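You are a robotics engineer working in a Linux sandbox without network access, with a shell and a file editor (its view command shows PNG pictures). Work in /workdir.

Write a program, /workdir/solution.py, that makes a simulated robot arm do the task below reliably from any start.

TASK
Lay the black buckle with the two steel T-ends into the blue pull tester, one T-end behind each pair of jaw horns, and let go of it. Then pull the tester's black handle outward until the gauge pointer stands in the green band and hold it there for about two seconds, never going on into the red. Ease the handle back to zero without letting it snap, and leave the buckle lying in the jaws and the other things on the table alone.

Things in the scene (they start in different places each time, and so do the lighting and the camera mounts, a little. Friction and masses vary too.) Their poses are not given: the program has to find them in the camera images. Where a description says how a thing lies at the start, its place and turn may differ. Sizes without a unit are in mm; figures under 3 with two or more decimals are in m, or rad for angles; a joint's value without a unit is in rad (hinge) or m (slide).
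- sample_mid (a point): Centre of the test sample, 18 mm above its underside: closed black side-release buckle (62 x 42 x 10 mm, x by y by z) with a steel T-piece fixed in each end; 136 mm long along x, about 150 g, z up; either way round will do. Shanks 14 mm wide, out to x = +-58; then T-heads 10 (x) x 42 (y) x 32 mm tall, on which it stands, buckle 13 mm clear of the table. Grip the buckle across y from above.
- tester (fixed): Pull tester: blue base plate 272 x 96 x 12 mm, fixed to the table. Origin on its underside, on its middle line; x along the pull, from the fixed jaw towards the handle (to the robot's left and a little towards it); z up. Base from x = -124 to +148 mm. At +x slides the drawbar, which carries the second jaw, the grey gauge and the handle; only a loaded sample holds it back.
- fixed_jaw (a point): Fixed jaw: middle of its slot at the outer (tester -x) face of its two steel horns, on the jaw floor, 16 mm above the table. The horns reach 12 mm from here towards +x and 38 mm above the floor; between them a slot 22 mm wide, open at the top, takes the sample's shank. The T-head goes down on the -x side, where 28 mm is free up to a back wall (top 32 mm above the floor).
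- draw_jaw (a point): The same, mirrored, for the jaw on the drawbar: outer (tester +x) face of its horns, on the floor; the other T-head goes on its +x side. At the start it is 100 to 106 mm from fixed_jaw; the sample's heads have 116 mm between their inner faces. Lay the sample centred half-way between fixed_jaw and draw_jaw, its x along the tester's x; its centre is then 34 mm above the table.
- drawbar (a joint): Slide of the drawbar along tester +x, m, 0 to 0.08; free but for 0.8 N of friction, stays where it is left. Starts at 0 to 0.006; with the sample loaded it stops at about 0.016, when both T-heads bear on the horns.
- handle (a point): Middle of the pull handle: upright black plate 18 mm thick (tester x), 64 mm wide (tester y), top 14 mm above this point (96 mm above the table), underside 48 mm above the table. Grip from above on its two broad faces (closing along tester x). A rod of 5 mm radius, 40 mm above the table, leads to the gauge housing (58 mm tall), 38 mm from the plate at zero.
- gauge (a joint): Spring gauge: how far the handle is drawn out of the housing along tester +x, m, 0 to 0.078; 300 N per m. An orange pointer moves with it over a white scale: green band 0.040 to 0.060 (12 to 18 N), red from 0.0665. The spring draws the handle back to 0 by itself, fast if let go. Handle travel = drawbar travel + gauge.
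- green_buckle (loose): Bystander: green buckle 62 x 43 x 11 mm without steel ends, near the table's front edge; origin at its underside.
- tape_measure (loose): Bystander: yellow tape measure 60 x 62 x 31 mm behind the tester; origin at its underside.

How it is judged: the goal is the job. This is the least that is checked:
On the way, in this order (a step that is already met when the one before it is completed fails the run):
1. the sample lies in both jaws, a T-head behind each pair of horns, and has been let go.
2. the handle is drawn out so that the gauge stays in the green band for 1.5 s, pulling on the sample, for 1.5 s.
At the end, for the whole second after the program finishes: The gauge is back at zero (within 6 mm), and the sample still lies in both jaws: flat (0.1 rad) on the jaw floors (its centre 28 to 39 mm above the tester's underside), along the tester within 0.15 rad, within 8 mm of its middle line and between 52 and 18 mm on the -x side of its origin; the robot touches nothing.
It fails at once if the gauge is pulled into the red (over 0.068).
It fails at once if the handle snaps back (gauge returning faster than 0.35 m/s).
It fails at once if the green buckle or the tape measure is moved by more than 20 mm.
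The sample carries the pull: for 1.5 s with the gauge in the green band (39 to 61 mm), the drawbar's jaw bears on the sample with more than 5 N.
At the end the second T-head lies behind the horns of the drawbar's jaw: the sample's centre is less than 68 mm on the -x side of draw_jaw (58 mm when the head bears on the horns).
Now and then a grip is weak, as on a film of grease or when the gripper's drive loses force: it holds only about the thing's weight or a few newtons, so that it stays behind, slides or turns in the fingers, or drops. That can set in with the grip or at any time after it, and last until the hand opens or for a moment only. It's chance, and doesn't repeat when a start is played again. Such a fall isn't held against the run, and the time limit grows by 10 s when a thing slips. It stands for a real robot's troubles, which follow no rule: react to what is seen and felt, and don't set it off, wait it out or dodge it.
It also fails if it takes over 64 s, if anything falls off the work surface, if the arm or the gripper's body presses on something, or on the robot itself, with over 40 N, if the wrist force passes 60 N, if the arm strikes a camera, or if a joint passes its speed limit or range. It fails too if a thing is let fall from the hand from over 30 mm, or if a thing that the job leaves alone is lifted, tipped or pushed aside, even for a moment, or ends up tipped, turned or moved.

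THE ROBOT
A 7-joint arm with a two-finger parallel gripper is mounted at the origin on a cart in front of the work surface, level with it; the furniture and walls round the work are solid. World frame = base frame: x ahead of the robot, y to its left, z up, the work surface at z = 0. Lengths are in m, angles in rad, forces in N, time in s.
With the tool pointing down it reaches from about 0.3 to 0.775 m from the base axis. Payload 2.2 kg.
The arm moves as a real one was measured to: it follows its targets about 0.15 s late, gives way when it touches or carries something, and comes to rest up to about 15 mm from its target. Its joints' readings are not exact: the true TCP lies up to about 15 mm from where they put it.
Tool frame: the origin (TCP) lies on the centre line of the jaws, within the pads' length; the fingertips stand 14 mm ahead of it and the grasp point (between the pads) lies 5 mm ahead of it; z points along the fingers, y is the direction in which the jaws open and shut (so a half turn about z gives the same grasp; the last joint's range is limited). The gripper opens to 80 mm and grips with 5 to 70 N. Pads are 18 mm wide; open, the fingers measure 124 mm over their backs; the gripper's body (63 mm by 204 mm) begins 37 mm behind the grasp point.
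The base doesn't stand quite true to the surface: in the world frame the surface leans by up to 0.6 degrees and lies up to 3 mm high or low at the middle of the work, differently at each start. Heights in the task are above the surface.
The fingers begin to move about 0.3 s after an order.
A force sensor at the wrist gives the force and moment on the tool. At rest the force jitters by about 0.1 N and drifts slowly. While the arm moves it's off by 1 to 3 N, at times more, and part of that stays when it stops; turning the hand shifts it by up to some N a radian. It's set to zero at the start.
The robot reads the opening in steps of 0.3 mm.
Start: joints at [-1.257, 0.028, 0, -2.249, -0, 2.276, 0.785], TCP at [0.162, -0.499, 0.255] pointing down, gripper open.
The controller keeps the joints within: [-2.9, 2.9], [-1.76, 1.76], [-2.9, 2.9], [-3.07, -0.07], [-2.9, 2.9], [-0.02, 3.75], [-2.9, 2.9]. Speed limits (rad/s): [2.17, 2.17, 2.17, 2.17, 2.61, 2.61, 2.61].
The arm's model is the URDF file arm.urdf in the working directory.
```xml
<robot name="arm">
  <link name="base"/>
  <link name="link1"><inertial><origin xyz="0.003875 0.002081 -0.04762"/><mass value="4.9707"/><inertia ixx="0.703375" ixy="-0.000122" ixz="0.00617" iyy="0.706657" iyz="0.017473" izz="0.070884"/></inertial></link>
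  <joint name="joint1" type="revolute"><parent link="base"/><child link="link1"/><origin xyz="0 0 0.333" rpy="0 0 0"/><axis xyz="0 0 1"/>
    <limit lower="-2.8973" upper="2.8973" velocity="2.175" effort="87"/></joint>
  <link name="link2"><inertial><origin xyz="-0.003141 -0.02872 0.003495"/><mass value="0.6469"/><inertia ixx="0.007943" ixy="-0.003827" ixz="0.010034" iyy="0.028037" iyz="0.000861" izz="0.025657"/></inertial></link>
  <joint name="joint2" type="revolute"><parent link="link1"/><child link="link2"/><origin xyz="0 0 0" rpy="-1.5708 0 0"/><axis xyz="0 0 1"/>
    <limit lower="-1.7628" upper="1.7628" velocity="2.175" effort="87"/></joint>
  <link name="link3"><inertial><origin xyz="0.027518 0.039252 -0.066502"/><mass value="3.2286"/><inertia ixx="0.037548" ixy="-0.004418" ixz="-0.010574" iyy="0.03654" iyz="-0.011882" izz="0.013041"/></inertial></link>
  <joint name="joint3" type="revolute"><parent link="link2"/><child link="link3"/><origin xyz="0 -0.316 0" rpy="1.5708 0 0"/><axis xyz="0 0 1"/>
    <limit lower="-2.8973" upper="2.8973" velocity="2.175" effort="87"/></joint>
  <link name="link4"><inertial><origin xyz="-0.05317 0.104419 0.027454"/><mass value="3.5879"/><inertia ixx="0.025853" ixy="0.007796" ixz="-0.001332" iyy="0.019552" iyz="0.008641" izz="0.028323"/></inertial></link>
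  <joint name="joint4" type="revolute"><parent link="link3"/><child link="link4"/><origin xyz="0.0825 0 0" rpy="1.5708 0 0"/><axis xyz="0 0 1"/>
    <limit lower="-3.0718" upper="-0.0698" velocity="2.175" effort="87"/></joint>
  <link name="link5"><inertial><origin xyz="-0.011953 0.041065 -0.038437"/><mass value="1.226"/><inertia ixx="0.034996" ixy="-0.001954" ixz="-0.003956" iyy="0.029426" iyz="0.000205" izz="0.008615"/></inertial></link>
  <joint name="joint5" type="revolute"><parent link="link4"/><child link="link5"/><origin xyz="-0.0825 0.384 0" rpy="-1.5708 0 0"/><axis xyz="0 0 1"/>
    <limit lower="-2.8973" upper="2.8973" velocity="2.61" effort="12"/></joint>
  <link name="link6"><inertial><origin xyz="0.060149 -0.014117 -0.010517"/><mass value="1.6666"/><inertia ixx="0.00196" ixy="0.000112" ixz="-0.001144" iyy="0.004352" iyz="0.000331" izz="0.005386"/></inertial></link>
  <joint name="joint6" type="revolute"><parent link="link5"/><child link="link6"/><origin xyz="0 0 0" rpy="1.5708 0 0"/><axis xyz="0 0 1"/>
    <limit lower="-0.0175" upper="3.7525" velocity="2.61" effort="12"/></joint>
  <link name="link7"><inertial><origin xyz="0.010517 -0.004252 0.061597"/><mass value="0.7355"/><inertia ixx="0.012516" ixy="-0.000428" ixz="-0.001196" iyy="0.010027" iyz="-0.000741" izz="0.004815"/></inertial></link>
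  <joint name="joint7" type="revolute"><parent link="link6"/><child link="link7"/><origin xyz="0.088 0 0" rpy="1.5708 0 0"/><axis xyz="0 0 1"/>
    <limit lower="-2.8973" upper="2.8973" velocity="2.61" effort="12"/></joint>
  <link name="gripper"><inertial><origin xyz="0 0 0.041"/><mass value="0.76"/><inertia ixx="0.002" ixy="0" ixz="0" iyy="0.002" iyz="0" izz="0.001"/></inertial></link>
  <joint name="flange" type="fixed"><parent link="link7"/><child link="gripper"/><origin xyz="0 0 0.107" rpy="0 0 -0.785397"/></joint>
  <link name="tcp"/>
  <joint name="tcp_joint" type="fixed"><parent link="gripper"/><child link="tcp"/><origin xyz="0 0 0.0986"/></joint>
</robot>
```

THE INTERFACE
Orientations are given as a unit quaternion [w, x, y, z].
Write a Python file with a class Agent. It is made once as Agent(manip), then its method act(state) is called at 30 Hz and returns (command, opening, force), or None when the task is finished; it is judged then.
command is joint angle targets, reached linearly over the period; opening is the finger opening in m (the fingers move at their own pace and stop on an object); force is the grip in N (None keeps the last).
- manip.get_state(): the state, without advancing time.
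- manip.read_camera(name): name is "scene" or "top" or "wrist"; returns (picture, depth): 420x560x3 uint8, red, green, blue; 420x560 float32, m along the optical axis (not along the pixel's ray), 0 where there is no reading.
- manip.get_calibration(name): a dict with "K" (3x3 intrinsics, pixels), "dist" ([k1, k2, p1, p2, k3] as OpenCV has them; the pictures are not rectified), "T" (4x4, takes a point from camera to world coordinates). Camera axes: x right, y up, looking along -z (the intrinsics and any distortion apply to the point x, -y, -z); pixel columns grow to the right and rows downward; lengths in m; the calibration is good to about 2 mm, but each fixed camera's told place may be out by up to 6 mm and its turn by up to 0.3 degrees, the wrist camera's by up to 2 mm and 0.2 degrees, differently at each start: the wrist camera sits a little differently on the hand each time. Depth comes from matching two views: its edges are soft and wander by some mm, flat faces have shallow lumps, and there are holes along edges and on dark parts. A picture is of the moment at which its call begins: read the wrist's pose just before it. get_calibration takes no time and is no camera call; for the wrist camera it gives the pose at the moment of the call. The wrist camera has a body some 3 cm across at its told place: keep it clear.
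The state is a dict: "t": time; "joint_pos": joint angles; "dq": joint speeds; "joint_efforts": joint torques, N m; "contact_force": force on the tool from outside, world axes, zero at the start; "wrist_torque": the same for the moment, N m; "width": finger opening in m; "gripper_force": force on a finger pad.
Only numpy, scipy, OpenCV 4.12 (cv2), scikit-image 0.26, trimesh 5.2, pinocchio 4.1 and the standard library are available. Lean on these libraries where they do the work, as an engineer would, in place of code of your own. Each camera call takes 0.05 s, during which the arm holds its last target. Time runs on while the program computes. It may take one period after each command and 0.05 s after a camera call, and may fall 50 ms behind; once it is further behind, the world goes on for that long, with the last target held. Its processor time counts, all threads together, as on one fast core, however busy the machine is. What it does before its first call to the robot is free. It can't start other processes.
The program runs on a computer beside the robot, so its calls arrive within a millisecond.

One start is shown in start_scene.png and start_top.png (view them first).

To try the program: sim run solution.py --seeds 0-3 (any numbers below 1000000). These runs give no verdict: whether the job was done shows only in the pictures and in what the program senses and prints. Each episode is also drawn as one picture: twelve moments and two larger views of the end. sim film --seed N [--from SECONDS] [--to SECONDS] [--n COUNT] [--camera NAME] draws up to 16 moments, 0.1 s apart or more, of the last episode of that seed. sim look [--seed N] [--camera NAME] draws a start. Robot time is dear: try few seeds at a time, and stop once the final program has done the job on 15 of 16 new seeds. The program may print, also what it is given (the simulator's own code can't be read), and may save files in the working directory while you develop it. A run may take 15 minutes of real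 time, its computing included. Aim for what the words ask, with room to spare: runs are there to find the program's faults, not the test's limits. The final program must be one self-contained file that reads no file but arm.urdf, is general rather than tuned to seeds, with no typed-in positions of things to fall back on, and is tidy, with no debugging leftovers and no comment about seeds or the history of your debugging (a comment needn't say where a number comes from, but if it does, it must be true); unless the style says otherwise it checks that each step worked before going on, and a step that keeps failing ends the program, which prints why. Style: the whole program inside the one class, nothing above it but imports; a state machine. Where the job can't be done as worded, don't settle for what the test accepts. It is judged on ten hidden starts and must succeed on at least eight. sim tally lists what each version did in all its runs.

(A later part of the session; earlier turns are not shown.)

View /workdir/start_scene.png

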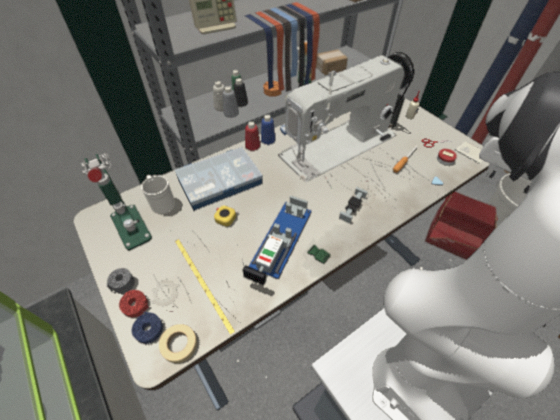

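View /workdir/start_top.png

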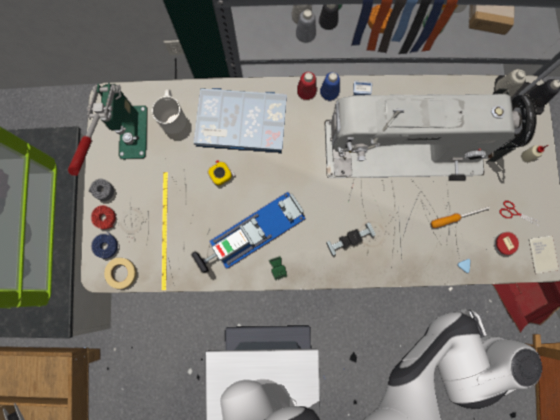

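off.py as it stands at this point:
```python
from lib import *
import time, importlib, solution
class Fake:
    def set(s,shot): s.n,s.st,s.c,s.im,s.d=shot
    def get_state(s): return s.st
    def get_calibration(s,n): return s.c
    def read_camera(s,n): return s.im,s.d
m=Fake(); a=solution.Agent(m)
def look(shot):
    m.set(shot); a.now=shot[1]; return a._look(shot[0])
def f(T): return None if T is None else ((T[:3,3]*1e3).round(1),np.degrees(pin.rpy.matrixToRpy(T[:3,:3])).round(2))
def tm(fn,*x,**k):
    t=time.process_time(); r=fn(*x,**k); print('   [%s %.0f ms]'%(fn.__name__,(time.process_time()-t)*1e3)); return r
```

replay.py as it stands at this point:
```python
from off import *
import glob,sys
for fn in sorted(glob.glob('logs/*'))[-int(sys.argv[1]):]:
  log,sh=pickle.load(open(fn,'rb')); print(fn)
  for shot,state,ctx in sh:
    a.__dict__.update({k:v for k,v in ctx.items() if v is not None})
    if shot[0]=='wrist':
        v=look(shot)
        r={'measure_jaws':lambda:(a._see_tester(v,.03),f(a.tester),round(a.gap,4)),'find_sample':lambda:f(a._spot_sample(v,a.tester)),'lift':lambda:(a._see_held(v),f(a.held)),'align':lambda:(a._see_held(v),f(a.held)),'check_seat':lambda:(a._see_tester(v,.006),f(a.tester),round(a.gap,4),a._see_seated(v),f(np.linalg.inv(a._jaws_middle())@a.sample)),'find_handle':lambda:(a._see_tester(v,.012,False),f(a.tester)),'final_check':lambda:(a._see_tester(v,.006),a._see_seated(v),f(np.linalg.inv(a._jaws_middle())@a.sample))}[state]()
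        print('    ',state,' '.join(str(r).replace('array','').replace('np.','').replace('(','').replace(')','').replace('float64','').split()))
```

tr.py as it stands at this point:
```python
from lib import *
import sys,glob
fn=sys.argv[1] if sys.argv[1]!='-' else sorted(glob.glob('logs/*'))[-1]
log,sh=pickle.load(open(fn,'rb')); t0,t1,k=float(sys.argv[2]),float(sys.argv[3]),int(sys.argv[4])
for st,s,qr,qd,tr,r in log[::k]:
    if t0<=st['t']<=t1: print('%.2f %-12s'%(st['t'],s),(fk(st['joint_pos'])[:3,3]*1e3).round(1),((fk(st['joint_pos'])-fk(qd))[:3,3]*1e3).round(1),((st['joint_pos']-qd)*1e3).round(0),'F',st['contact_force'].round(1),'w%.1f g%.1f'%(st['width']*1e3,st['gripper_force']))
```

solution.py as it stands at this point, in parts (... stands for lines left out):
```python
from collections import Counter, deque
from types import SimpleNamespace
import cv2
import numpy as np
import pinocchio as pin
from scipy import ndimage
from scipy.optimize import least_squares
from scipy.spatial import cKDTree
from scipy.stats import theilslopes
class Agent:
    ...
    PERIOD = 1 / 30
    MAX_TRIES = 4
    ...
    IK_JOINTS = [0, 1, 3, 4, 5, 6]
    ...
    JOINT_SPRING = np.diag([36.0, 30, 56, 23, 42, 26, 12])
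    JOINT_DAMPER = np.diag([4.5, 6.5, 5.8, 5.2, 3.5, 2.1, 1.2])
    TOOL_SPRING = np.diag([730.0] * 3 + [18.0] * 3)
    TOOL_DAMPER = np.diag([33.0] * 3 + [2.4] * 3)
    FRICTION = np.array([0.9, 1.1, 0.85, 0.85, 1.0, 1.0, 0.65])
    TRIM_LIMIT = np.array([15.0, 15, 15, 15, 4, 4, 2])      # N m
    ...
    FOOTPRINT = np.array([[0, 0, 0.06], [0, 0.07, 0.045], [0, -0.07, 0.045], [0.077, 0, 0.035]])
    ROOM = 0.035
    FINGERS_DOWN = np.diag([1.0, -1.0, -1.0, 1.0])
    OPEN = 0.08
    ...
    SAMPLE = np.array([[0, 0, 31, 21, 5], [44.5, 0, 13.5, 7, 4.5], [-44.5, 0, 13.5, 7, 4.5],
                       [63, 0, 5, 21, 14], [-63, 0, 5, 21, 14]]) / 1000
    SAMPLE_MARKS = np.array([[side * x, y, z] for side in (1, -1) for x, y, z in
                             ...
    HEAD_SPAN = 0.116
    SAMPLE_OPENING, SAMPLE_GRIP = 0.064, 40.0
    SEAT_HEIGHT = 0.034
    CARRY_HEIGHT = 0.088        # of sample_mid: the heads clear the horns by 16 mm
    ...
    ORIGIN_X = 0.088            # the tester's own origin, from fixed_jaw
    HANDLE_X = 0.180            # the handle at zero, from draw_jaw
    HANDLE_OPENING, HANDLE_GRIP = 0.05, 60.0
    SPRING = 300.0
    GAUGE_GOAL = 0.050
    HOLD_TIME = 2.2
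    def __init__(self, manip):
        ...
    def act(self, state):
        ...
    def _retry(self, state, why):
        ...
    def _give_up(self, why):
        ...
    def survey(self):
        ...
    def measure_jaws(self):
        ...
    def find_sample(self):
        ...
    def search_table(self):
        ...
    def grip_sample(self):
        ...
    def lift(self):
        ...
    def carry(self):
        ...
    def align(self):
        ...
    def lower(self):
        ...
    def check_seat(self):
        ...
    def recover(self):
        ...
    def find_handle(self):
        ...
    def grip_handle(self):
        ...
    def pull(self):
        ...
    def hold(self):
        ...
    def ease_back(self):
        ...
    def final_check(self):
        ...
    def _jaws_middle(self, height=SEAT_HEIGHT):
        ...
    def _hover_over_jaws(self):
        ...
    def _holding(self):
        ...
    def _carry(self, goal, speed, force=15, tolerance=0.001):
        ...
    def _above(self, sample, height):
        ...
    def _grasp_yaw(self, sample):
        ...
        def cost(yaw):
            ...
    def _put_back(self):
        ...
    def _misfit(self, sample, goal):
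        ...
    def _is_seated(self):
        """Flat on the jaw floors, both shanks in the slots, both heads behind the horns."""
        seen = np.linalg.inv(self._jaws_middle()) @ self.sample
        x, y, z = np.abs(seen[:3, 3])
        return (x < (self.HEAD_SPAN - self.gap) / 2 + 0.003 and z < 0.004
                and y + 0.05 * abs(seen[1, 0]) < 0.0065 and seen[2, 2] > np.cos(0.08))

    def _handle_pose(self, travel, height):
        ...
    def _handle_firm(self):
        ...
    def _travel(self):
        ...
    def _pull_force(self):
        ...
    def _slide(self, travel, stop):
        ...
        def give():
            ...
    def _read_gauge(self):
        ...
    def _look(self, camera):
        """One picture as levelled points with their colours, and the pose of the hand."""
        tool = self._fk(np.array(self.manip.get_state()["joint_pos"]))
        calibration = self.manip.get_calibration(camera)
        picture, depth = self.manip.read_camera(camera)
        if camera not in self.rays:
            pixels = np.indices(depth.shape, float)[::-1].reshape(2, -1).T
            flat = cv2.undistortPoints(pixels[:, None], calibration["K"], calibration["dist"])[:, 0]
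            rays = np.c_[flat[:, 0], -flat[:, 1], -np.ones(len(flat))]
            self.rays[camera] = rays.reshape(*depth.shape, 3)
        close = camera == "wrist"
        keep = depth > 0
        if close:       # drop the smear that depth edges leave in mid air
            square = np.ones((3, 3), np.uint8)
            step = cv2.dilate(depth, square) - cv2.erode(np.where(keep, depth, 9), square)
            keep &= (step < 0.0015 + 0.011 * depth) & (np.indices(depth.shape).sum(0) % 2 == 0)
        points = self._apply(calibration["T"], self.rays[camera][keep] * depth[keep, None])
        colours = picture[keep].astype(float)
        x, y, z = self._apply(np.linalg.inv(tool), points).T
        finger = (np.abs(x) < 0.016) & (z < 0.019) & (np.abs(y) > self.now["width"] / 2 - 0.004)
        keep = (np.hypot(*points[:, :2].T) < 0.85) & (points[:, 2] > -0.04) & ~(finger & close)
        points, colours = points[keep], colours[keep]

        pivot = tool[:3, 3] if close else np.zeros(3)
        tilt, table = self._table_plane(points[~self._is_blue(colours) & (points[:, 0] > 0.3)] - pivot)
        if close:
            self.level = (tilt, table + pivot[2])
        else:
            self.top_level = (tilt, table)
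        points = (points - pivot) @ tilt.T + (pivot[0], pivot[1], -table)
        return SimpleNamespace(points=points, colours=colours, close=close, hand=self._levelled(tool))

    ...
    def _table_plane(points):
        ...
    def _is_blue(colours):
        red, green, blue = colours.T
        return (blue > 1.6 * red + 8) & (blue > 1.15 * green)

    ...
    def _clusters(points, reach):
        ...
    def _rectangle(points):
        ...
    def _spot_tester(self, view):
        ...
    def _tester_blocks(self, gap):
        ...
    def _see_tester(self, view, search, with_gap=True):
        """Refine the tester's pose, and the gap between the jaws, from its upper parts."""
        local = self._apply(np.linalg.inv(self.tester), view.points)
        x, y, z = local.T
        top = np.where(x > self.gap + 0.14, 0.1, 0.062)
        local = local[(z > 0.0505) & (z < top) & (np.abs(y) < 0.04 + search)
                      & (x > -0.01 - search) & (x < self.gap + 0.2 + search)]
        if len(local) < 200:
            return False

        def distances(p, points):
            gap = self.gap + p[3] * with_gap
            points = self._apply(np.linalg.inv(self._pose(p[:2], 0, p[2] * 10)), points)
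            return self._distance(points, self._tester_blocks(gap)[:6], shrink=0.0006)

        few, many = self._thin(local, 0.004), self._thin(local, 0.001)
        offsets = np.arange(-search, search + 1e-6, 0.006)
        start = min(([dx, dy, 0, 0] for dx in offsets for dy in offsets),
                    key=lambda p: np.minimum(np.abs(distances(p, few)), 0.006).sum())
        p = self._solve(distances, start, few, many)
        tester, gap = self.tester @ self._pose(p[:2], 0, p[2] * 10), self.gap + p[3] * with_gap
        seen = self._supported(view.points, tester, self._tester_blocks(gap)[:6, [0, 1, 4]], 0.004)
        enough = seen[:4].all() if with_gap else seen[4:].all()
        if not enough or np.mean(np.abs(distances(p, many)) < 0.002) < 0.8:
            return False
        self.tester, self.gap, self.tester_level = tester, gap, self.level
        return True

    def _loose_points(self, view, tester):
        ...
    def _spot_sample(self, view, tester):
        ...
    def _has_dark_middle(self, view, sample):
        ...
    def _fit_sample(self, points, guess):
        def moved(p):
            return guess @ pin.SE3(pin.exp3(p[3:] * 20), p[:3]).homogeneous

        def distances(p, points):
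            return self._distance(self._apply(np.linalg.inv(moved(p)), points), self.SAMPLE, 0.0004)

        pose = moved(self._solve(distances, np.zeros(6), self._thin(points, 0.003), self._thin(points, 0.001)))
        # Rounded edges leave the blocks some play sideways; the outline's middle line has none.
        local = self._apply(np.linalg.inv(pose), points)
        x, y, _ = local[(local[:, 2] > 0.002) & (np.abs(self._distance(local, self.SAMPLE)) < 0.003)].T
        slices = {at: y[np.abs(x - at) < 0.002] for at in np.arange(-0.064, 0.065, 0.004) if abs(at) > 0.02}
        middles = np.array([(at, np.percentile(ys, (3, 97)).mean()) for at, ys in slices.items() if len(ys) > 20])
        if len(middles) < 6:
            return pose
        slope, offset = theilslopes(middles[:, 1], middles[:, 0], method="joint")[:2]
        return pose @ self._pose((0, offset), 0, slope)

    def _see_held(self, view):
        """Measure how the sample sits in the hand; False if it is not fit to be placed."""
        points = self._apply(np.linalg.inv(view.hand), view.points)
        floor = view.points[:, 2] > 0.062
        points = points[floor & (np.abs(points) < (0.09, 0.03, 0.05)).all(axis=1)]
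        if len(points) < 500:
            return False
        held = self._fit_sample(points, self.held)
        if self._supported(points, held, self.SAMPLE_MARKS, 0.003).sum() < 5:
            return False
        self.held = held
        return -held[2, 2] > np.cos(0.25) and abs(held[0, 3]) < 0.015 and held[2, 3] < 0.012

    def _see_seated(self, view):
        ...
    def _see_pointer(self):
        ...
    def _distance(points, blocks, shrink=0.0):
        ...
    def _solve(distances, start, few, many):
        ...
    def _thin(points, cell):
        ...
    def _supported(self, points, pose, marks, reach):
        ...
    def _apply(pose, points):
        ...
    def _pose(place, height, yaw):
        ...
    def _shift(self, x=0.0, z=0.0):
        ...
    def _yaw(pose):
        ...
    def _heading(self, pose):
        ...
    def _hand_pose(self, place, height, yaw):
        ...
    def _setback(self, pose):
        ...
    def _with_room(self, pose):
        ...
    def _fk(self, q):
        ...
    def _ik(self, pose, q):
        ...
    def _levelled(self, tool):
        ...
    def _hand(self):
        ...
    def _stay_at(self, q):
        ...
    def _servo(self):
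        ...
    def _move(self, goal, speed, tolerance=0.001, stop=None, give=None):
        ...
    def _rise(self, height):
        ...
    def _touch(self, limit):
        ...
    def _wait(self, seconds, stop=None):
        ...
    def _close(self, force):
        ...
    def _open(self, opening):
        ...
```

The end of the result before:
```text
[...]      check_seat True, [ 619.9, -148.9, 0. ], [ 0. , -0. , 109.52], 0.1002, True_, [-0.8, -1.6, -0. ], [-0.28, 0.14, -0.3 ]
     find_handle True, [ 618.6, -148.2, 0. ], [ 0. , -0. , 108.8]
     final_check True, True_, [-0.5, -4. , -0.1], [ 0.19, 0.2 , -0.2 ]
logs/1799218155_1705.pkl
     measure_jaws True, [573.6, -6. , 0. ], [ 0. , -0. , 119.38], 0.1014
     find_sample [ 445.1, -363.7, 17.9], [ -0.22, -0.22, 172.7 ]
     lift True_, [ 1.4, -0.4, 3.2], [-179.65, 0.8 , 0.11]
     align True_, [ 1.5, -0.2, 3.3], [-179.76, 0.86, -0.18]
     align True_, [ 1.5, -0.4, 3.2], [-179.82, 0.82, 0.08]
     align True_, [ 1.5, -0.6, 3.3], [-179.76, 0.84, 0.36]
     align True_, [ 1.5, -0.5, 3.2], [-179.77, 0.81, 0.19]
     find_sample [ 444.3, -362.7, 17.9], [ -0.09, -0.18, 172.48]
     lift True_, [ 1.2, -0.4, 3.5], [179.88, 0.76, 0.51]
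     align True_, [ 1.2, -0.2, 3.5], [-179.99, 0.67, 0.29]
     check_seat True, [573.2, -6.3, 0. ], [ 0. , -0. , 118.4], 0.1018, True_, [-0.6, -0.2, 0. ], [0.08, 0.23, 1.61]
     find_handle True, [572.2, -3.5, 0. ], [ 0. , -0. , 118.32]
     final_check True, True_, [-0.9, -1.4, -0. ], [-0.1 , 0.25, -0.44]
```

```bash
cd /workdir; cat > a8.py <<'E'
from off import *
from scipy.stats import theilslopes
import glob,sys
for fn in sorted(glob.glob('logs/*'))[-6:]:
  log,sh=pickle.load(open(fn,'rb')); print(fn)
  for shot,state,ctx in sh:
    a.__dict__.update({k:v for k,v in ctx.items() if v is not None})
    if shot[0]=='wrist' and state in('measure_jaws','check_seat','find_handle','final_check'):
        v=look(shot); a._see_tester(v,.03,state!='find_handle')
        L=a._apply(np.linalg.inv(a.tester),v.points[a._is_blue(v.colours)]); x,y,z=L[(abs(L[:,2]-.012)<.003)&(abs(L[:,1])<.06)].T
        mid=[]
        for at in np.arange(-.03,.23,.006):
            ys=y[abs(x-at)<.003]
            if len(ys)>20 and np.ptp(ys)>.09: mid.append((at,np.sort(ys)[[2,-3]].mean(),np.ptp(ys)))
        mid=np.array(mid); s,o=theilslopes(mid[:,1],mid[:,0],method='joint')[:2] if len(mid)>4 else (0,0)
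        print('  %-13s yaw %.2f  plate: n %d dyaw %.2f -> %.2f  dy@mid %.1f'%(state,np.degrees(a._yaw(a.tester)),len(mid),np.degrees(s),np.degrees(a._yaw(a.tester)+s),1e3*(o+s*.05)), (a._jaws_middle()[:2,3]*1e3).round(1))
E
OMP_NUM_THREADS=1 python3 a8.py
```

```text
logs/1799217808_1503.pkl
  measure_jaws  yaw 108.56  plate: n 41 dyaw 0.81 -> 109.37  dy@mid 1.1 [ 602.5 -101.8]
  check_seat    yaw 108.64  plate: n 41 dyaw 0.68 -> 109.33  dy@mid 1.5 [ 602.6 -101.7]
  find_handle   yaw 108.53  plate: n 4 dyaw 0.00 -> 108.53  dy@mid 0.0 [ 602.5 -101.8]
  final_check   yaw 109.44  plate: n 40 dyaw -0.27 -> 109.17  dy@mid -2.1 [599.7 -95. ]
logs/1799217809_1506.pkl
  measure_jaws  yaw 105.23  plate: n 42 dyaw 0.67 -> 105.90  dy@mid 1.0 [641.2 -99.9]
  check_seat    yaw 105.28  plate: n 41 dyaw 0.65 -> 105.93  dy@mid 1.6 [641.3 -99.8]
  find_handle   yaw 105.22  plate: n 4 dyaw 0.00 -> 105.22  dy@mid 0.0 [640.6 -99.9]
  final_check   yaw 105.87  plate: n 42 dyaw 0.02 -> 105.89  dy@mid -2.7 [636.3 -95.4]
logs/1799218154_1703.pkl
  measure_jaws  yaw 106.60  plate: n 32 dyaw -0.62 -> 105.98  dy@mid -0.7 [ 639.  -100.7]
  check_seat    yaw 106.69  plate: n 30 dyaw -0.70 -> 105.99  dy@mid -0.3 [ 638.9 -100.8]
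  find_handle   yaw 105.96  plate: n 18 dyaw -0.09 -> 105.87  dy@mid -5.0 [ 639.2 -101. ]
  final_check   yaw 106.06  plate: n 41 dyaw -0.31 -> 105.74  dy@mid -2.2 [636.8 -95.4]
logs/1799218154_1704.pkl
  measure_jaws  yaw 113.94  plate: n 31 dyaw 0.16 -> 114.11  dy@mid 1.6 [619.4  25.3]
  check_seat    yaw 113.96  plate: n 30 dyaw 0.23 -> 114.19  dy@mid 1.7 [619.4  25.2]
  find_handle   yaw 113.91  plate: n 20 dyaw -0.14 -> 113.77  dy@mid -3.9 [617.1  24.5]
  final_check   yaw 113.67  plate: n 42 dyaw 0.16 -> 113.83  dy@mid -0.3 [613.7  33.5]
logs/1799218154_1708.pkl
  measure_jaws  yaw 108.96  plate: n 32 dyaw 0.47 -> 109.43  dy@mid 1.3 [ 604.5 -101.3]
  check_seat    yaw 109.11  plate: n 30 dyaw 0.44 -> 109.54  dy@mid 1.5 [ 604.6 -101.3]
  find_handle   yaw 109.47  plate: n 6 dyaw 1.52 -> 110.98  dy@mid -44.9 [ 603.3 -101.6]
  final_check   yaw 109.42  plate: n 41 dyaw -0.33 -> 109.09  dy@mid -2.3 [599.6 -94.9]
logs/1799218155_1705.pkl
  measure_jaws  yaw 119.38  plate: n 31 dyaw -0.62 -> 118.75  dy@mid -0.9 [548.7  38.2]
  check_seat    yaw 119.31  plate: n 30 dyaw -0.46 -> 118.85  dy@mid -0.7 [548.6  38.2]
  find_handle   yaw 118.43  plate: n 13 dyaw 0.21 -> 118.64  dy@mid -37.4 [548.9  38.5]
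  final_check   yaw 118.45  plate: n 42 dyaw 0.18 -> 118.63  dy@mid -1.2 [544.3  48.6]
```

```bash
cd /workdir; python3 - <<'E'
s=open('solution.py').read()
def rep(a,b):
    global s
    assert s.count(a)==1,a
    s=s.replace(a,b)
def between(a,b,new):
    global s
    i=s.index(a); j=s.index(b,i); s=s[:i]+new+s[j:]
between("        slices = {at","    def _see_held",'''        return pose @ self._middle_line(x[np.abs(x) > 0.018], y[np.abs(x) > 0.018], 3, (0.008, 0.046))

    def _middle_line(self, x, y, trim, widths):
        """The shift and turn on to the middle line of an outline that is symmetric about y = 0."""
        slices = np.floor(x / 0.004)
        middles = []
        for i in np.unique(slices):
            across = y[slices == i]
            low, high = np.percentile(across, (trim, 100 - trim))
            if len(across) > 20 and widths[0] < high - low < widths[1]:
                middles.append(((low + high) / 2, (i + 0.5) * 0.004))
        if len(middles) < 8:
            return np.eye(4)
        slope, offset = theilslopes(*np.transpose(middles), method="joint")[:2]
        return self._pose((0, offset), 0, slope)

''')
rep('''        self.tester, self.gap, self.tester_level = tester, gap, self.level
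''','''        # Depth edges wander. From straight above, the plate's colour edges give a truer line.
        camera = np.linalg.inv(tester) @ view.camera
        if abs(camera[1, 3]) < 0.045:
            rays = self.rays["wrist"][view.blue] @ camera[:3, :3].T
            x, y, _ = (camera[:3, 3] + rays * (0.012 - camera[2, 3]) / rays[:, 2:]).T
            tester = tester @ self._middle_line(x[np.abs(y) < 0.06], y[np.abs(y) < 0.06], 0, (0.094, 0.098))
        self.tester, self.gap, self.tester_level = tester, gap, self.level
''')
rep('''        return SimpleNamespace(points=points, colours=colours, close=close, hand=self._levelled(tool))
''','''        hand = self._levelled(tool)
        return SimpleNamespace(points=points, colours=colours, close=close, blue=self._is_blue(picture),
                               hand=hand, camera=hand @ np.linalg.inv(tool) @ calibration["T"])
''')
rep("red, green, blue = colours.T\n        return (blue","red, green, blue = np.moveaxis(colours, -1, 0)\n        return (blue")
rep('''        self.held = held
        return -held''','''        twist = self._yaw(held)
        if abs(twist) < 0.03:       # the flat pads square the buckle better than this is measured
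            held = held @ self._pose((0.045, 0), 0, twist) @ self._shift(x=-0.045)
        self.held = held
        return -held''')
rep("y + 0.05 * abs(seen[1, 0]) < 0.0065","y + 0.05 * abs(seen[1, 0]) < 0.008")
open('solution.py','w').write(s)
E
OMP_NUM_THREADS=1 python3 replay.py 4
cat > inject.txt <<'E'

Logged = Agent
class Agent(Logged):
    """dev only: opens the hand at a chosen moment of the first attempt"""
    fired = None
    def act(s, st):
        r = super().act(st)
        if r is None: return r
        if s.fired is None and s.state in ('lift','carry','align','lower'):
            d = np.linalg.norm((s._hand() - s._jaws_middle())[:2, 3])
            if s.state != 'lift' and d < DIST: s.fired = st['t']; print('inject at', st['t'], d)
        if s.fired is not None and st['t'] < s.fired + .15: return r[0], .05, r[2]
        return r
E
for p in "9 0.19" "10 0.11" "11 0.05"; do set -- $p; (cat solution.py wrap.txt; sed "s/DIST/$2/" inject.txt) > dev_$1.py; sim run dev_$1.py --seeds $1; done
```

```text
logs/1799218154_1703.pkl
     measure_jaws True, [ 654.1, -151.4, 0. ], [ 0. , -0. , 106.6], 0.1058
     find_sample [ 573.3, -250.4, 17.9], [ 0. , 0.13, 135.87]
     lift True_, [-1.2, 0.6, 3.8], [179.74, 0.78, -0. ]
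     align True_, [-1.2, 0.5, 3.8], [179.68, 0.83, -0. ]
     check_seat True, [ 653.8, -151.6, 0. ], [ 0., -0., 106.], 0.1054, True_, [-0.4, 1.5, -0.1], [0.24, 0.05, 0.63]
     find_handle True, [ 654.1, -148.8, 0. ], [ 0. , -0. , 105.62]
     final_check True, True_, [ 0. , -0.6, -0. ], [ 0.4 , 0.17, -0.17]
logs/1799218154_1704.pkl
     measure_jaws True, [640. , -21.1, 0. ], [ 0. , -0. , 113.94], 0.1014
     find_sample [ 563.3, -378.2, 17.8], [ -0.1 , -0.21, 170.59]
     lift True_, [ 3.4, -0.1, 3.6], [179.92, 0.56, 0. ]
     align True_, [ 3.4, -0.2, 3.6], [-179.89, 0.55, 0. ]
     check_seat True, [637.8, -21.8, 0. ], [ 0. , -0. , 113.92], 0.1015, True_, [ 0.6, -0.8, -0. ], [-0.09, 0.22, 0.16]
     find_handle True, [636.7, -20.5, 0. ], [ 0. , -0. , 113.46]
     final_check True, True_, [ 0.5, -2.9, -0. ], [ 0. , 0.23, -0.33]
logs/1799218154_1708.pkl
     measure_jaws True, [ 620.8, -148.7, 0. ], [ 0. , -0. , 108.96], 0.1003
     find_sample [ 452. , -383.5, 17.8], [ 0.2 , 0.21, 61.19]
     lift True_, [0.2, 0.7, 3.4], [179.82, 0.88, 0. ]
     align True_, [0.3, 0.7, 3.4], [179.64, 0.84, 0. ]
     check_seat True, [ 619.9, -148.9, 0. ], [ 0. , -0. , 109.52], 0.1002, True_, [-0.8, -1.7, -0. ], [-0.28, 0.14, -0.37]
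     find_handle True, [ 618.6, -148.2, 0. ], [ 0. , -0. , 108.8]
     final_check True, True_, [-0.5, -4. , -0.1], [ 0.19, 0.2 , -0.1 ]
logs/1799218155_1705.pkl
     measure_jaws True, [573.6, -6. , 0. ], [ 0. , -0. , 119.38], 0.1014
     find_sample [ 445.1, -363.8, 17.9], [ -0.22, -0.22, 172.7 ]
     lift True_, [ 1.4, -0.3, 3.2], [-179.65, 0.8 , -0. ]
     align True_, [ 1.5, -0.3, 3.3], [-179.76, 0.86, 0. ]
     align True_, [ 1.5, -0.3, 3.2], [-179.82, 0.82, -0. ]
     align True_, [ 1.5, -0.4, 3.3], [-179.76, 0.84, -0. ]
     align True_, [ 1.5, -0.4, 3.2], [-179.77, 0.81, -0. ]
     find_sample [ 444.2, -362.7, 17.9], [ -0.09, -0.18, 172.53]
     lift True_, [ 1.2, -0. , 3.5], [179.88, 0.76, -0. ]
     align True_, [ 1.2, -0.1, 3.5], [-179.99, 0.67, -0. ]
     check_seat True, [573.2, -6.3, 0. ], [ 0. , -0. , 118.4], 0.1018, True_, [-0.6, -0.2, 0. ], [0.08, 0.23, 1.78]
     find_handle True, [572.2, -3.5, 0. ], [ 0. , -0. , 118.32]
     final_check True, True_, [-0.9, -1.6, -0. ], [-0.1 , 0.25, -0.62]
seed 9: ran (21.27 s, 0.6 s of it while the program computed)
  peaks (forces smoothed over 0.04 s; joint_speed as a share of its limit): {'wrist_N': 20.01, 'joint_speed': 0.54}
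  printed:
    inject at 8.2167 0.18870210209565574
    10.4 s: the sample slipped; going on with find_sample
    12.4 s: the hand met something beside the sample; going on with find_sample
    14.9 s: the hand met something beside the sample; going on with find_sample
    17.4 s: the hand met something beside the sample; going on with find_sample
    20.0 s: giving up in grip_sample: the hand met something beside the sample (4 times)
    | survey@0.0 | measure_jaws@0.1 | find_sample@2.7 | grip_sample@4.0 | lift@6.7 held(True [0.3 1.2 2.3] [-0.3 -0.3 -0. ] w42.3 mis268.5) | carry@7.5 | recover@8.7 | find_sample@10.4 | grip_sample@10.9 | find_sample@12.4 | grip_sample@13.4 | find_sample@14.9 | grip_sample@15.9 | find_sample@17.4 | grip_sample@18.5 | failed@20.0
    logs/1799218399_1853.pkl
seed 9 drawn, picture: /workdir/pics/film_15_9.png
1 run
seed 10: ran (43.01 s, 0.19 s of it while the program computed)
  peaks (forces smoothed over 0.04 s; joint_speed as a share of its limit): {'wrist_N': 15.44, 'joint_speed': 0.65}
  printed:
    inject at 10.2167 0.107058307652674
    12.4 s: the sample slipped; going on with find_sample
    16.1 s: the sample slipped; going on with find_sample
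    41.6 s: done, the sample was tested and lies in the jaws
    | survey@0.0 | measure_jaws@0.1 | find_sample@2.5 | grip_sample@4.3 | lift@7.5 held(True [-0.8 -1.   2.9] [-0.2 -0.6  0. ] w42.3 mis320.8) | carry@8.4 | recover@10.7 | find_sample@12.4 | grip_sample@12.9 | lift@15.3 | recover@15.6 | find_sample@16.1 | grip_sample@18.1 | lift@20.6 held(True [-0.8 -0.9  3.9] [-0.3 -0.5  0. ] w42.3 mis17.4) | carry@21.1 held(True [-0.8 -0.9  3.9] [-0.4 -0.5  0. ] w42.3 mis1.8) | lower@21.7 | check_seat@24.1 seat(True [ 0.5 -0.  -0.2] [-0.1 -0.4  0.7] gap101.1) | find_handle@25.4 | grip_handle@27.6 | pull@29.9 gauge(48.5 kin48.8 F14.4) | hold@33.8 gauge(49.6 kin50.1 F14.7) | ease_back@36.1 | final_check@40.7 seat(True [ 0.7 -2.6 -0.1] [ 0.3 -0.4 -0.4] gap115.1) | done@41.6
    logs/1799218437_1874.pkl
seed 10 drawn, picture: /workdir/pics/film_16_10.png
1 run
seed 11: ran (29.92 s, 0.17 s of it while the program computed)
  peaks (forces smoothed over 0.04 s; joint_speed as a share of its limit): {'wrist_N': 15.88, 'joint_speed': 0.65}
  printed:
    inject at 8.8833 0.04612609592724792
    11.1 s: the sample slipped; going on with find_sample
    28.5 s: done, the sample was tested and lies in the jaws
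    | survey@0.0 | measure_jaws@0.1 | find_sample@2.3 | grip_sample@3.7 | lift@6.8 held(True [1.7 0.9 3.1] [ 0.1 -0.3 -0. ] w42.0 mis257.5) | carry@7.7 held(False [1.7 0.9 3.1] [ 0.1 -0.3 -0. ] w47.7 mis1.3) | recover@9.3 | find_sample@11.1 | find_handle@11.8 | grip_handle@14.1 | pull@16.4 gauge(46.0 kin48.7 F14.6) gauge(48.7 kin51.3 F15.2) | hold@20.8 gauge(49.7 kin52.1 F15.2) | ease_back@23.0 | final_check@27.6 seat(True [ 0.5 -1.4 -0. ] [ 0.2 -0.4 -0.2] gap115.0) | done@28.5
    logs/1799218504_1902.pkl
seed 11 drawn, picture: /workdir/pics/film_17_11.png
1 run
```

```bash
cd /workdir; OMP_NUM_THREADS=1 python3 - <<'E'
from off import *
import glob
log,sh=pickle.load(open('logs/1799218155_1705.pkl','rb'))
shot,state,ctx=sh[1]; a.__dict__.update({k:v for k,v in ctx.items() if v is not None}); v=look(shot)
ml=a._middle_line
def spy(x,y,*r):
    s=np.floor(x/.004); print([(round(np.ptp(y[s==i])*1e3,1),round((y[s==i].max()+y[s==i].min())*500,1)) for i in np.unique(s)]); return ml(x,y,*r)
a._middle_line=spy; a._see_tester(v,.03); a._middle_line=ml
ims=[]
for fn in ('logs/1799218399_1853.pkl','logs/1799218437_1874.pkl'):
    log,sh=pickle.load(open(fn,'rb')); k=[s for s in sh if s[1]=='find_sample'][1:3]
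    for shot,state,ctx in k:
        a.__dict__.update({k:v for k,v in ctx.items() if v is not None}); v=look(shot); S=a._spot_sample(v,a.tester); print(f(S),f(np.linalg.inv(a._jaws_middle())@S)); ims.append(shot[3][...,::-1])
cv2.imwrite('m.png',np.vstack([np.hstack(ims[:2]),np.hstack(ims[2:])]))
E
python3 tr.py logs/1799218399_1853.pkl 8 12.6 3;  python3 tr.py logs/1799218437_1874.pkl 14 16.2 2; sim film --seed 9 --from 8.2 --to 12.6 --n 12 --camera wrist
```

View /workdir/m.png

```text
[(np.float64(13.6), np.float64(-38.3)), (np.float64(93.7), np.float64(0.1)), (np.float64(93.6), np.float64(0.1)), (np.float64(93.1), np.float64(-0.0)), (np.float64(93.1), np.float64(0.1)), (np.float64(93.7), np.float64(0.1)), (np.float64(93.3), np.float64(-0.1)), (np.float64(93.8), np.float64(-0.2)), (np.float64(93.8), np.float64(-0.1)), (np.float64(93.5), np.float64(-0.1)), (np.float64(93.8), np.float64(-0.2)), (np.float64(93.5), np.float64(-0.3)), (np.float64(93.5), np.float64(-0.2)), (np.float64(93.8), np.float64(-0.4)), (np.float64(93.7), np.float64(-0.4)), (np.float64(94.0), np.float64(-0.5)), (np.float64(93.7), np.float64(-0.6)), (np.float64(93.6), np.float64(-0.5)), (np.float64(93.9), np.float64(-0.7)), (np.float64(93.7), np.float64(-0.7)), (np.float64(93.6), np.float64(-0.6)), (np.float64(94.0), np.float64(-0.7)), (np.float64(93.7), np.float64(-0.8)), (np.float64(93.6), np.float64(-0.7)), (np.float64(93.6), np.float64(-1.0)), (np.float64(93.5), np.float64(-0.9)), (np.float64(93.5), np.float64(-0.8)), (np.float64(93.8), np.float64(-1.0)), (np.float64(93.5), np.float64(-1.0)), (np.float64(93.9), np.float64(-1.1)), (np.float64(93.8), np.float64(-1.1)), (np.float64(93.8), np.float64(-1.3)), (np.float64(93.9), np.float64(-1.2)), (np.float64(93.8), np.float64(-1.1)), (np.float64(93.9), np.float64(-1.3)), (np.float64(93.7), np.float64(-1.3)), (np.float64(94.0), np.float64(-1.4)), (np.float64(93.8), np.float64(-1.4)), (np.float64(93.9), np.float64(-1.5)), (np.float64(93.8), np.float64(-1.6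)), (np.float64(94.1), np.float64(-1.7)), (np.float64(93.9), np.float64(-1.6)), (np.float64(93.7), np.float64(-1.6)), (np.float64(94.0), np.float64(-1.7)), (np.float64(93.8), np.float64(-1.7)), (np.float64(94.1), np.float64(-1.8)), (np.float64(93.8), np.float64(-1.8)), (np.float64(93.5), np.float64(-1.8))]
(array([579.4,   1.1,  28.3]), array([ -0.1 ,  -9.19, 118.33])) (array([-35.2,  49.6,  -5.7]), array([-0.1 , -9.19, -0.81]))
(array([579.3,   1.6,  28.3]), array([ -0.24,  -9.2 , 118.16])) (array([-34.7,  49.5,  -5.7]), array([-0.24, -9.2 , -0.98]))
(array([ 605.8, -131.4,   63.4]), array([ -0.56,  -8.51, 103.95])) (array([-10.9,  25.4,  29.4]), array([-0.56, -8.51, -0.18]))
(array([ 615.8, -129.8,   63.4]), array([  0.5 ,  -8.56, 103.39])) (array([-11.8,  15.3,  29.4]), array([ 0.5 , -8.56, -0.75]))
8.05 carry        [ 503.9 -144.3   98.8] [-0.9 -0.7  0.8] [-2. -4.  0. -4. -4.  3.  1.] F [-0.3 -0.2 -2.2] w42.3 g40.0
8.15 carry        [ 512.7 -126.3   99.1] [-1.1 -0.6  1.1] [-2. -5.  0. -5. -5.  1.  1.] F [-0.5 -0.4 -2.3] w42.3 g40.0
8.25 carry        [ 523.6 -104.3   99. ] [-1.3 -0.7  1.1] [-2. -5.  0. -5. -7.  0.  2.] F [ 0.6 -1.2 -0.7] w42.3 g40.0
8.35 carry        [536.1 -79.4  98.6] [-1.5 -0.9  0.8] [-2. -4.  0. -4. -8. -1.  3.] F [-0.5  0.5 -2.6] w42.3 g40.0
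8.45 carry        [549.4 -53.2  98.2] [-1.5 -1.2  0.5] [-2. -4.  0. -4. -9. -1.  6.] F [-1.5 -0.6 -4.2] w42.3 g40.0
8.55 carry        [562.8 -26.9  98. ] [-1.3 -1.2  0.3] [-2. -3.  0. -3. -8. -1.  8.] F [-1.7 -1.1  0.6] w43.3 g0.0
8.65 recover      [575.8  -2.3  98.7] [ 0. -0.  0.] [-0.  0.  0.  0. -0. -0.  0.] F [-1.   1.3 -1.1] w49.1 g0.0
8.75 recover      [586.3  17.8  99.3] [10.5 20.1  0.6] [ 35.  22.  -0.  41.   3. -19.  -6.] F [1.6 5.6 0.9] w46.4 g0.0
8.85 recover      [585.2  14.1  97.3] [ 9.4 16.5 -1.5] [ 35.  25.  -7.  40.   5. -20.  -6.] F [-0.6  1.1 -0.6] w37.6 g0.0
8.95 recover      [582.8  -1.5  95.4] [ 7.   0.8 -3.3] [ 16.  25. -14.  35.   5. -20.  -7.] F [-1.7 -1.3 -1.5] w27.6 g0.0
9.05 recover      [582.6  -8.1  95.6] [ 6.8 -5.7 -3.2] [  5.  24. -14.  34.   5. -20.  -7.] F [-1.1 -1.5 -0.8] w17.8 g0.0
9.15 recover      [582.9  -6.2  96.6] [ 7.1 -3.9 -2.1] [  5.  22. -11.  34.   5. -20.  -7.] F [-1.1  0.2  0.1] w7.7 g0.0
9.25 recover      [582.8  -3.5  97.6] [ 7.  -1.2 -1.1] [  5.  19.  -7.  32.   5. -20.  -7.] F [-1.3  0.  -0.6] w1.0 g0.0
9.35 recover      [584.7  -3.4 104.5] [ 7.4 -0.2 -0.1] [ 6. 15. -6. 25.  5. -6. -6.] F [-0.9  0.4 -2.6] w0.3 g0.0
9.45 recover      [586.1  -5.5 120.6] [ 4.7 -0.1 -0.1] [ 5.  7. -6.  8.  6. 12. -4.] F [-1.7 -0.6  0. ] w0.3 g0.0
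9.55 recover      [585.8  -6.8 129.8] [ 0.  -0.2  1.8] [ 5. -4. -5. -0.  4. -4. -2.] F [-1.  -0.3  0.4] w0.3 g0.0
9.65 recover      [586.3  -7.  132.1] [ 0.5 -0.4  4.1] [ 4. -8. -4. -0.  3. -5. -2.] F [-1.1  0.2 -0.1] w0.3 g0.0
9.75 recover      [586.5  -7.3 132.5] [ 0.7 -0.7  4.5] [ 3. -9. -4. -0.  3. -5. -2.] F [-1.3  0.  -0.3] w0.3 g0.0
9.85 recover      [586.5  -7.4 132.5] [ 0.7 -0.8  4.5] [ 2. -9. -3. -0.  3. -5. -2.] F [-1.1 -0.1 -0.2] w1.7 g0.0
9.95 recover      [586.5  -7.2 132.5] [ 0.7 -0.6  4.5] [ 1. -9. -2. -0.  3. -5. -2.] F [-0.9  0.  -0.2] w9.7 g0.0
10.05 recover      [586.5  -6.9 132.5] [ 0.7 -0.3  4.5] [ 1. -9. -2. -0.  3. -5. -2.] F [-1.3  0.2 -0.2] w19.5 g0.0
10.15 recover      [586.3  -6.7 132.4] [ 0.5 -0.1  4.4] [ 1. -9. -1. -0.  3. -5. -2.] F [-1.3  0.  -0.3] w29.6 g0.0
10.25 recover      [585.9  -6.7 132. ] [ 0.1 -0.1  4.1] [ 1. -9. -1. -1.  3. -5. -2.] F [-0.9  0.2 -0.3] w39.3 g0.0
10.35 recover      [585.4  -6.6 131.6] [-0.4 -0.   3.7] [ 1. -9. -1. -2.  3. -5. -2.] F [-1.  -0.1 -0.4] w49.4 g0.0
10.45 find_sample  [585.1  -6.6 131.3] [-0.7 -0.   3.3] [ 0. -9. -1. -3.  3. -5. -2.] F [-1.1  0.1 -0.3] w59.5 g0.0
10.55 find_sample  [585.1  -6.6 131.6] [-0.7  0.   3.1] [ 0. -8. -1. -3.  3. -4. -2.] F [-1.7  0.2 -2.5] w63.5 g0.0
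10.65 find_sample  [587.6  -6.6 144.5] [ 1.4 -0.3 -3. ] [-0.  5. -1. -6. -1. 24.  1.] F [-0.4 -0.2 -4.2] w63.8 g0.0
10.75 find_sample  [587.6  -6.8 165.3] [ 0.8 -0.9 -8. ] [-1. 13. -0. -9. -5. 34.  5.] F [-1.  -0.1  3.3] w65.2 g0.0
10.85 find_sample  [587.3  -6.7 172.3] [ 0.4 -0.8 -4.8] [-1.  6. -0. -8. -6. 24.  5.] F [-0.8 -0.2  0.3] w73.2 g0.0
11.11 grip_sample  [588.1  -6.4 176.5] [ 1.2 -0.5 -0.6] [-1. -1.  0. -8. -6. 22.  5.] F [-1.   0.1 -0.2] w80.0 g0.0
11.21 grip_sample  [588.   -6.4 176.4] [ 1.2 -0.5 -0.3] [-1. -2.  0. -8. -7. 22.  6.] F [-1.1 -0.1 -0.1] w80.0 g0.0
11.31 grip_sample  [587.2  -6.4 173.3] [ 0.5 -0.5  0.5] [ -0.  -4.   0.  -8. -11.  17.  14.] F [-0.8  0.   0.7] w80.0 g0.0
11.41 grip_sample  [584.6  -6.7 163.8] [-1.6 -1.   1. ] [ -1.  -7.   0.  -9. -14.   5.  18.] F [-0.6 -0.   0.7] w76.6 g0.0
11.51 grip_sample  [582.3  -7.2 148.6] [-3.3 -1.6  1.8] [ -2. -11.   0. -11. -15.  -2.  18.] F [-1.2 -1.6  1.2] w67.5 g0.0
11.61 grip_sample  [581.   -7.4 129.8] [-3.8 -2.   2.2] [ -3. -12.   0. -12. -15.  -3.  16.] F [-2.5 -2.2  0. ] w64.5 g0.0
11.71 grip_sample  [580.3  -7.2 110.3] [-3.6 -2.   2. ] [ -3. -11.   0. -12. -14.  -3.  14.] F [-2.  -0.3 -1.7] w64.2 g0.0
11.81 grip_sample  [580.   -6.7  93.7] [-3.2 -1.6  1.3] [ -2.  -9.   0. -10. -12.  -1.  11.] F [-1.   0.4 -0.8] w63.8 g0.0
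11.91 grip_sample  [580.1  -6.2  82.6] [-2.7 -1.2  0.3] [ -2.  -6.   0.  -9. -11.   0.   9.] F [-1.3 -0.3 -0.5] w63.8 g0.0
12.01 grip_sample  [580.3  -5.7  78. ] [-2.3 -0.8 -0.4] [-1. -4.  1. -7. -9.  2.  8.] F [-0.8 -0.4 -0.2] w63.8 g0.0
12.11 grip_sample  [580.5  -5.4  77.5] [-2.1 -0.5 -0.6] [-1. -3.  1. -7. -8.  3.  8.] F [-1.3  0.2 -0.2] w63.8 g0.0
12.21 grip_sample  [580.6  -5.2  77.4] [-2.  -0.3 -0.1] [-1. -4.  1. -7. -8.  2.  8.] F [-1.2 -0.4  0.2] w63.8 g0.0
12.31 grip_sample  [580.4  -4.5  74.8] [-1.9 -0.2  0.8] [-2. -5.  2. -6. -7. -0.  9.] F [-1.2 -0.2  1. ] w63.8 g0.0
12.41 find_sample  [580.8  -4.   72.9] [0.2 0.1 0.5] [-3. -1.  3. -0. -1.  0. -0.] F [-3.1 -1.8  6.1] w63.8 g2.2
12.51 find_sample  [581.5  -4.   73.5] [0.9 0.  0.9] [-3. -1.  3.  0.  2.  2. -3.] F [-1.  -0.7 -0.3] w63.8 g0.2
14.03 grip_sample  [ 604.6 -138.5  107.7] [-2.1 -2.   1.5] [-13.  -7.   9.  -9.  -6.   4.   1.] F [-0.2 -0.6 -0.4] w63.8 g0.0
14.10 grip_sample  [ 604.7 -137.2  102.5] [-1.8 -1.5  1.7] [-12.  -8.   9.  -9.  -5.   4.   2.] F [ 0.6 -0.6  0.3] w63.8 g0.0
14.17 grip_sample  [ 604.8 -135.7   96.4] [-1.5 -0.9  1.6] [-11.  -7.   9.  -8.  -5.   4.   3.] F [ 0.6 -1.1 -0.1] w63.8 g0.0
14.23 grip_sample  [ 604.8 -134.4   90. ] [-1.4 -0.5  1.4] [-10.  -7.   9.  -8.  -5.   5.   4.] F [ 1.1 -0.3 -1.1] w63.8 g0.0
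14.30 grip_sample  [ 604.7 -133.4   84.2] [-1.4 -0.3  0.9] [-10.  -6.   9.  -9.  -5.   6.   5.] F [0.4 0.7 0.2] w63.8 g0.0
14.37 grip_sample  [ 604.4 -132.8   79.5] [-1.5 -0.3  0.4] [-10.  -5.   9.  -9.  -5.   7.   4.] F [-0.2  0.2 -0.4] w63.8 g0.0
14.43 grip_sample  [ 604.2 -132.5   76.4] [-1.7 -0.4 -0. ] [-10.  -5.   9.  -9.  -4.   8.   4.] F [ 0.3 -0.1 -0.9] w63.8 g0.0
14.50 grip_sample  [ 604.2 -132.3   74.9] [-1.7 -0.4 -0.3] [-10.  -4.   9.  -9.  -4.   8.   3.] F [ 0.4 -0.3 -0.6] w63.8 g0.0
14.57 grip_sample  [ 604.5 -132.2   74.7] [-1.4 -0.3 -0.3] [-10.  -3.   9.  -8.  -4.   8.   3.] F [ 0.5 -0.2 -0. ] w63.8 g0.0
14.63 grip_sample  [ 604.9 -132.    74.8] [-1.  -0.2 -0.1] [-10.  -3.   9.  -7.  -3.   8.   3.] F [ 0.7 -0.  -0.2] w63.8 g0.0
14.70 grip_sample  [ 605.2 -131.9   75. ] [-0.6  0.   0. ] [-9. -3.  9. -6. -3.  8.  3.] F [ 0.5 -0.  -0.1] w63.8 g0.0
14.77 grip_sample  [ 605.5 -131.7   75.1] [-0.4  0.2  0.1] [-9. -3.  9. -6. -3.  8.  3.] F [ 0.4  0.1 -0.2] w63.8 g0.0
14.83 grip_sample  [ 605.7 -131.5   75.1] [-0.2  0.4  0.1] [-9. -2.  9. -5. -3.  8.  2.] F [ 0.5 -0.  -0.2] w62.8 g0.0
14.90 grip_sample  [ 605.8 -131.4   75. ] [-0.   0.5  0. ] [-9. -2.  9. -5. -2.  8.  2.] F [ 0.7 -0.1 -0.2] w57.8 g0.0
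14.97 grip_sample  [ 605.9 -131.3   74.9] [ 0.1  0.5 -0. ] [-8. -2.  9. -4. -2.  8.  2.] F [ 0.5 -0.1 -0.1] w51.4 g0.0
15.03 grip_sample  [ 606.  -131.3   74.9] [ 0.2  0.5 -0.1] [-8. -1.  9. -4. -2.  8.  2.] F [ 0.6 -0.1 -0.2] w45.0 g0.0
15.10 grip_sample  [ 606.1 -131.4   74.9] [ 0.3  0.5 -0.1] [-8. -1.  9. -4. -2.  8.  1.] F [ 0.6 -0.2 -0. ] w42.3 g40.0
15.17 grip_sample  [ 606.2 -131.4   74.9] [ 0.3  0.5 -0.1] [-8. -1.  9. -4. -2.  8.  1.] F [ 0.5 -0.1  0. ] w42.3 g40.0
15.23 grip_sample  [ 606.2 -131.4   74.9] [ 0.3  0.5 -0.1] [-8. -1.  9. -4. -1.  8.  1.] F [ 0.4 -0.1 -0.1] w42.3 g40.0
15.30 lift         [ 606.2 -131.4   74.9] [ 0.4  0.4 -0.1] [-7. -1.  8. -3. -1.  8.  1.] F [ 0.4 -0.  -0.3] w42.7 g9.5
15.37 lift         [ 606.3 -131.4   74.9] [ 0.4  0.4 -0.1] [-6. -1.  7. -3. -1.  8.  1.] F [ 0.4 -0.6 -0.1] w42.7 g4.5
15.43 lift         [ 606.8 -130.7   75.6] [ 0.9  1.2 -0.5] [-4.  1.  6. -1.  4.  6. -4.] F [-0.2 -1.3 -1.4] w42.7 g4.3
15.50 lift         [ 608.7 -129.3   79.6] [ 2.8  2.4 -1.6] [ -2.   8.   5.   8.  13.   1. -15.] F [ 0.6 -0.3 -1.9] w42.7 g4.3
15.57 lift         [ 610.6 -127.8   86.9] [ 4.6  3.7 -3. ] [  0.  14.   5.  15.  20.   0. -20.] F [ 1.7 -0.1 -0.8] w42.7 g4.3
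15.63 recover      [ 611.2 -126.7   94.8] [ 0. -0.  0.] [-5. -0.  5. -0. -4.  0.  3.] F [ 0.5 -0.5  0.9] w34.6 g0.0
15.70 recover      [ 610.8 -126.6  100.5] [-0.3  0.1  5.7] [ -1. -15.   5. -11. -51.   7.  49.] F [-0.4  0.1  1.9] w21.2 g0.0
15.77 recover      [ 610.7 -126.2  102.4] [-0.4  0.5  7.5] [  0. -20.   5. -14. -54.   7.  57.] F [ 1.7 -1.   1.9] w8.1 g0.0
15.83 recover      [ 610.4 -125.6  101.1] [-0.8  1.1  6.3] [  0. -18.   5. -14. -44.   7.  54.] F [ 1.4 -0.1  0. ] w2.0 g0.0
15.90 recover      [ 609.6 -125.6   99.1] [-1.6  1.1  4.3] [  0. -15.   4. -14. -39.   7.  52.] F [ 0.3 -0.4 -0.4] w0.3 g0.0
15.97 recover      [ 608.8 -125.9   97.4] [-2.3  0.8  2.6] [  0. -12.   3. -14. -36.   7.  50.] F [ 0.5 -0.4  0.2] w0.3 g0.0
16.03 recover      [ 608.4 -126.2   96.4] [-2.8  0.5  1.6] [  0. -11.   2. -14. -34.   7.  49.] F [ 0.8 -0.4 -0.1] w0.3 g0.0
16.10 recover      [ 608.3 -126.4   96.2] [-2.9  0.3  1.3] [  0. -10.   2. -14. -33.   7.  48.] F [ 0.7 -0.5  0. ] w0.3 g0.0
16.17 find_sample  [ 608.3 -126.5   96.2] [-2.9  0.2  1.4] [  0. -10.   2. -14. -31.   7.  47.] F [ 0.7 -0.4 -0.1] w0.3 g0.0
picture: /workdir/pics/part_3_9.png
```

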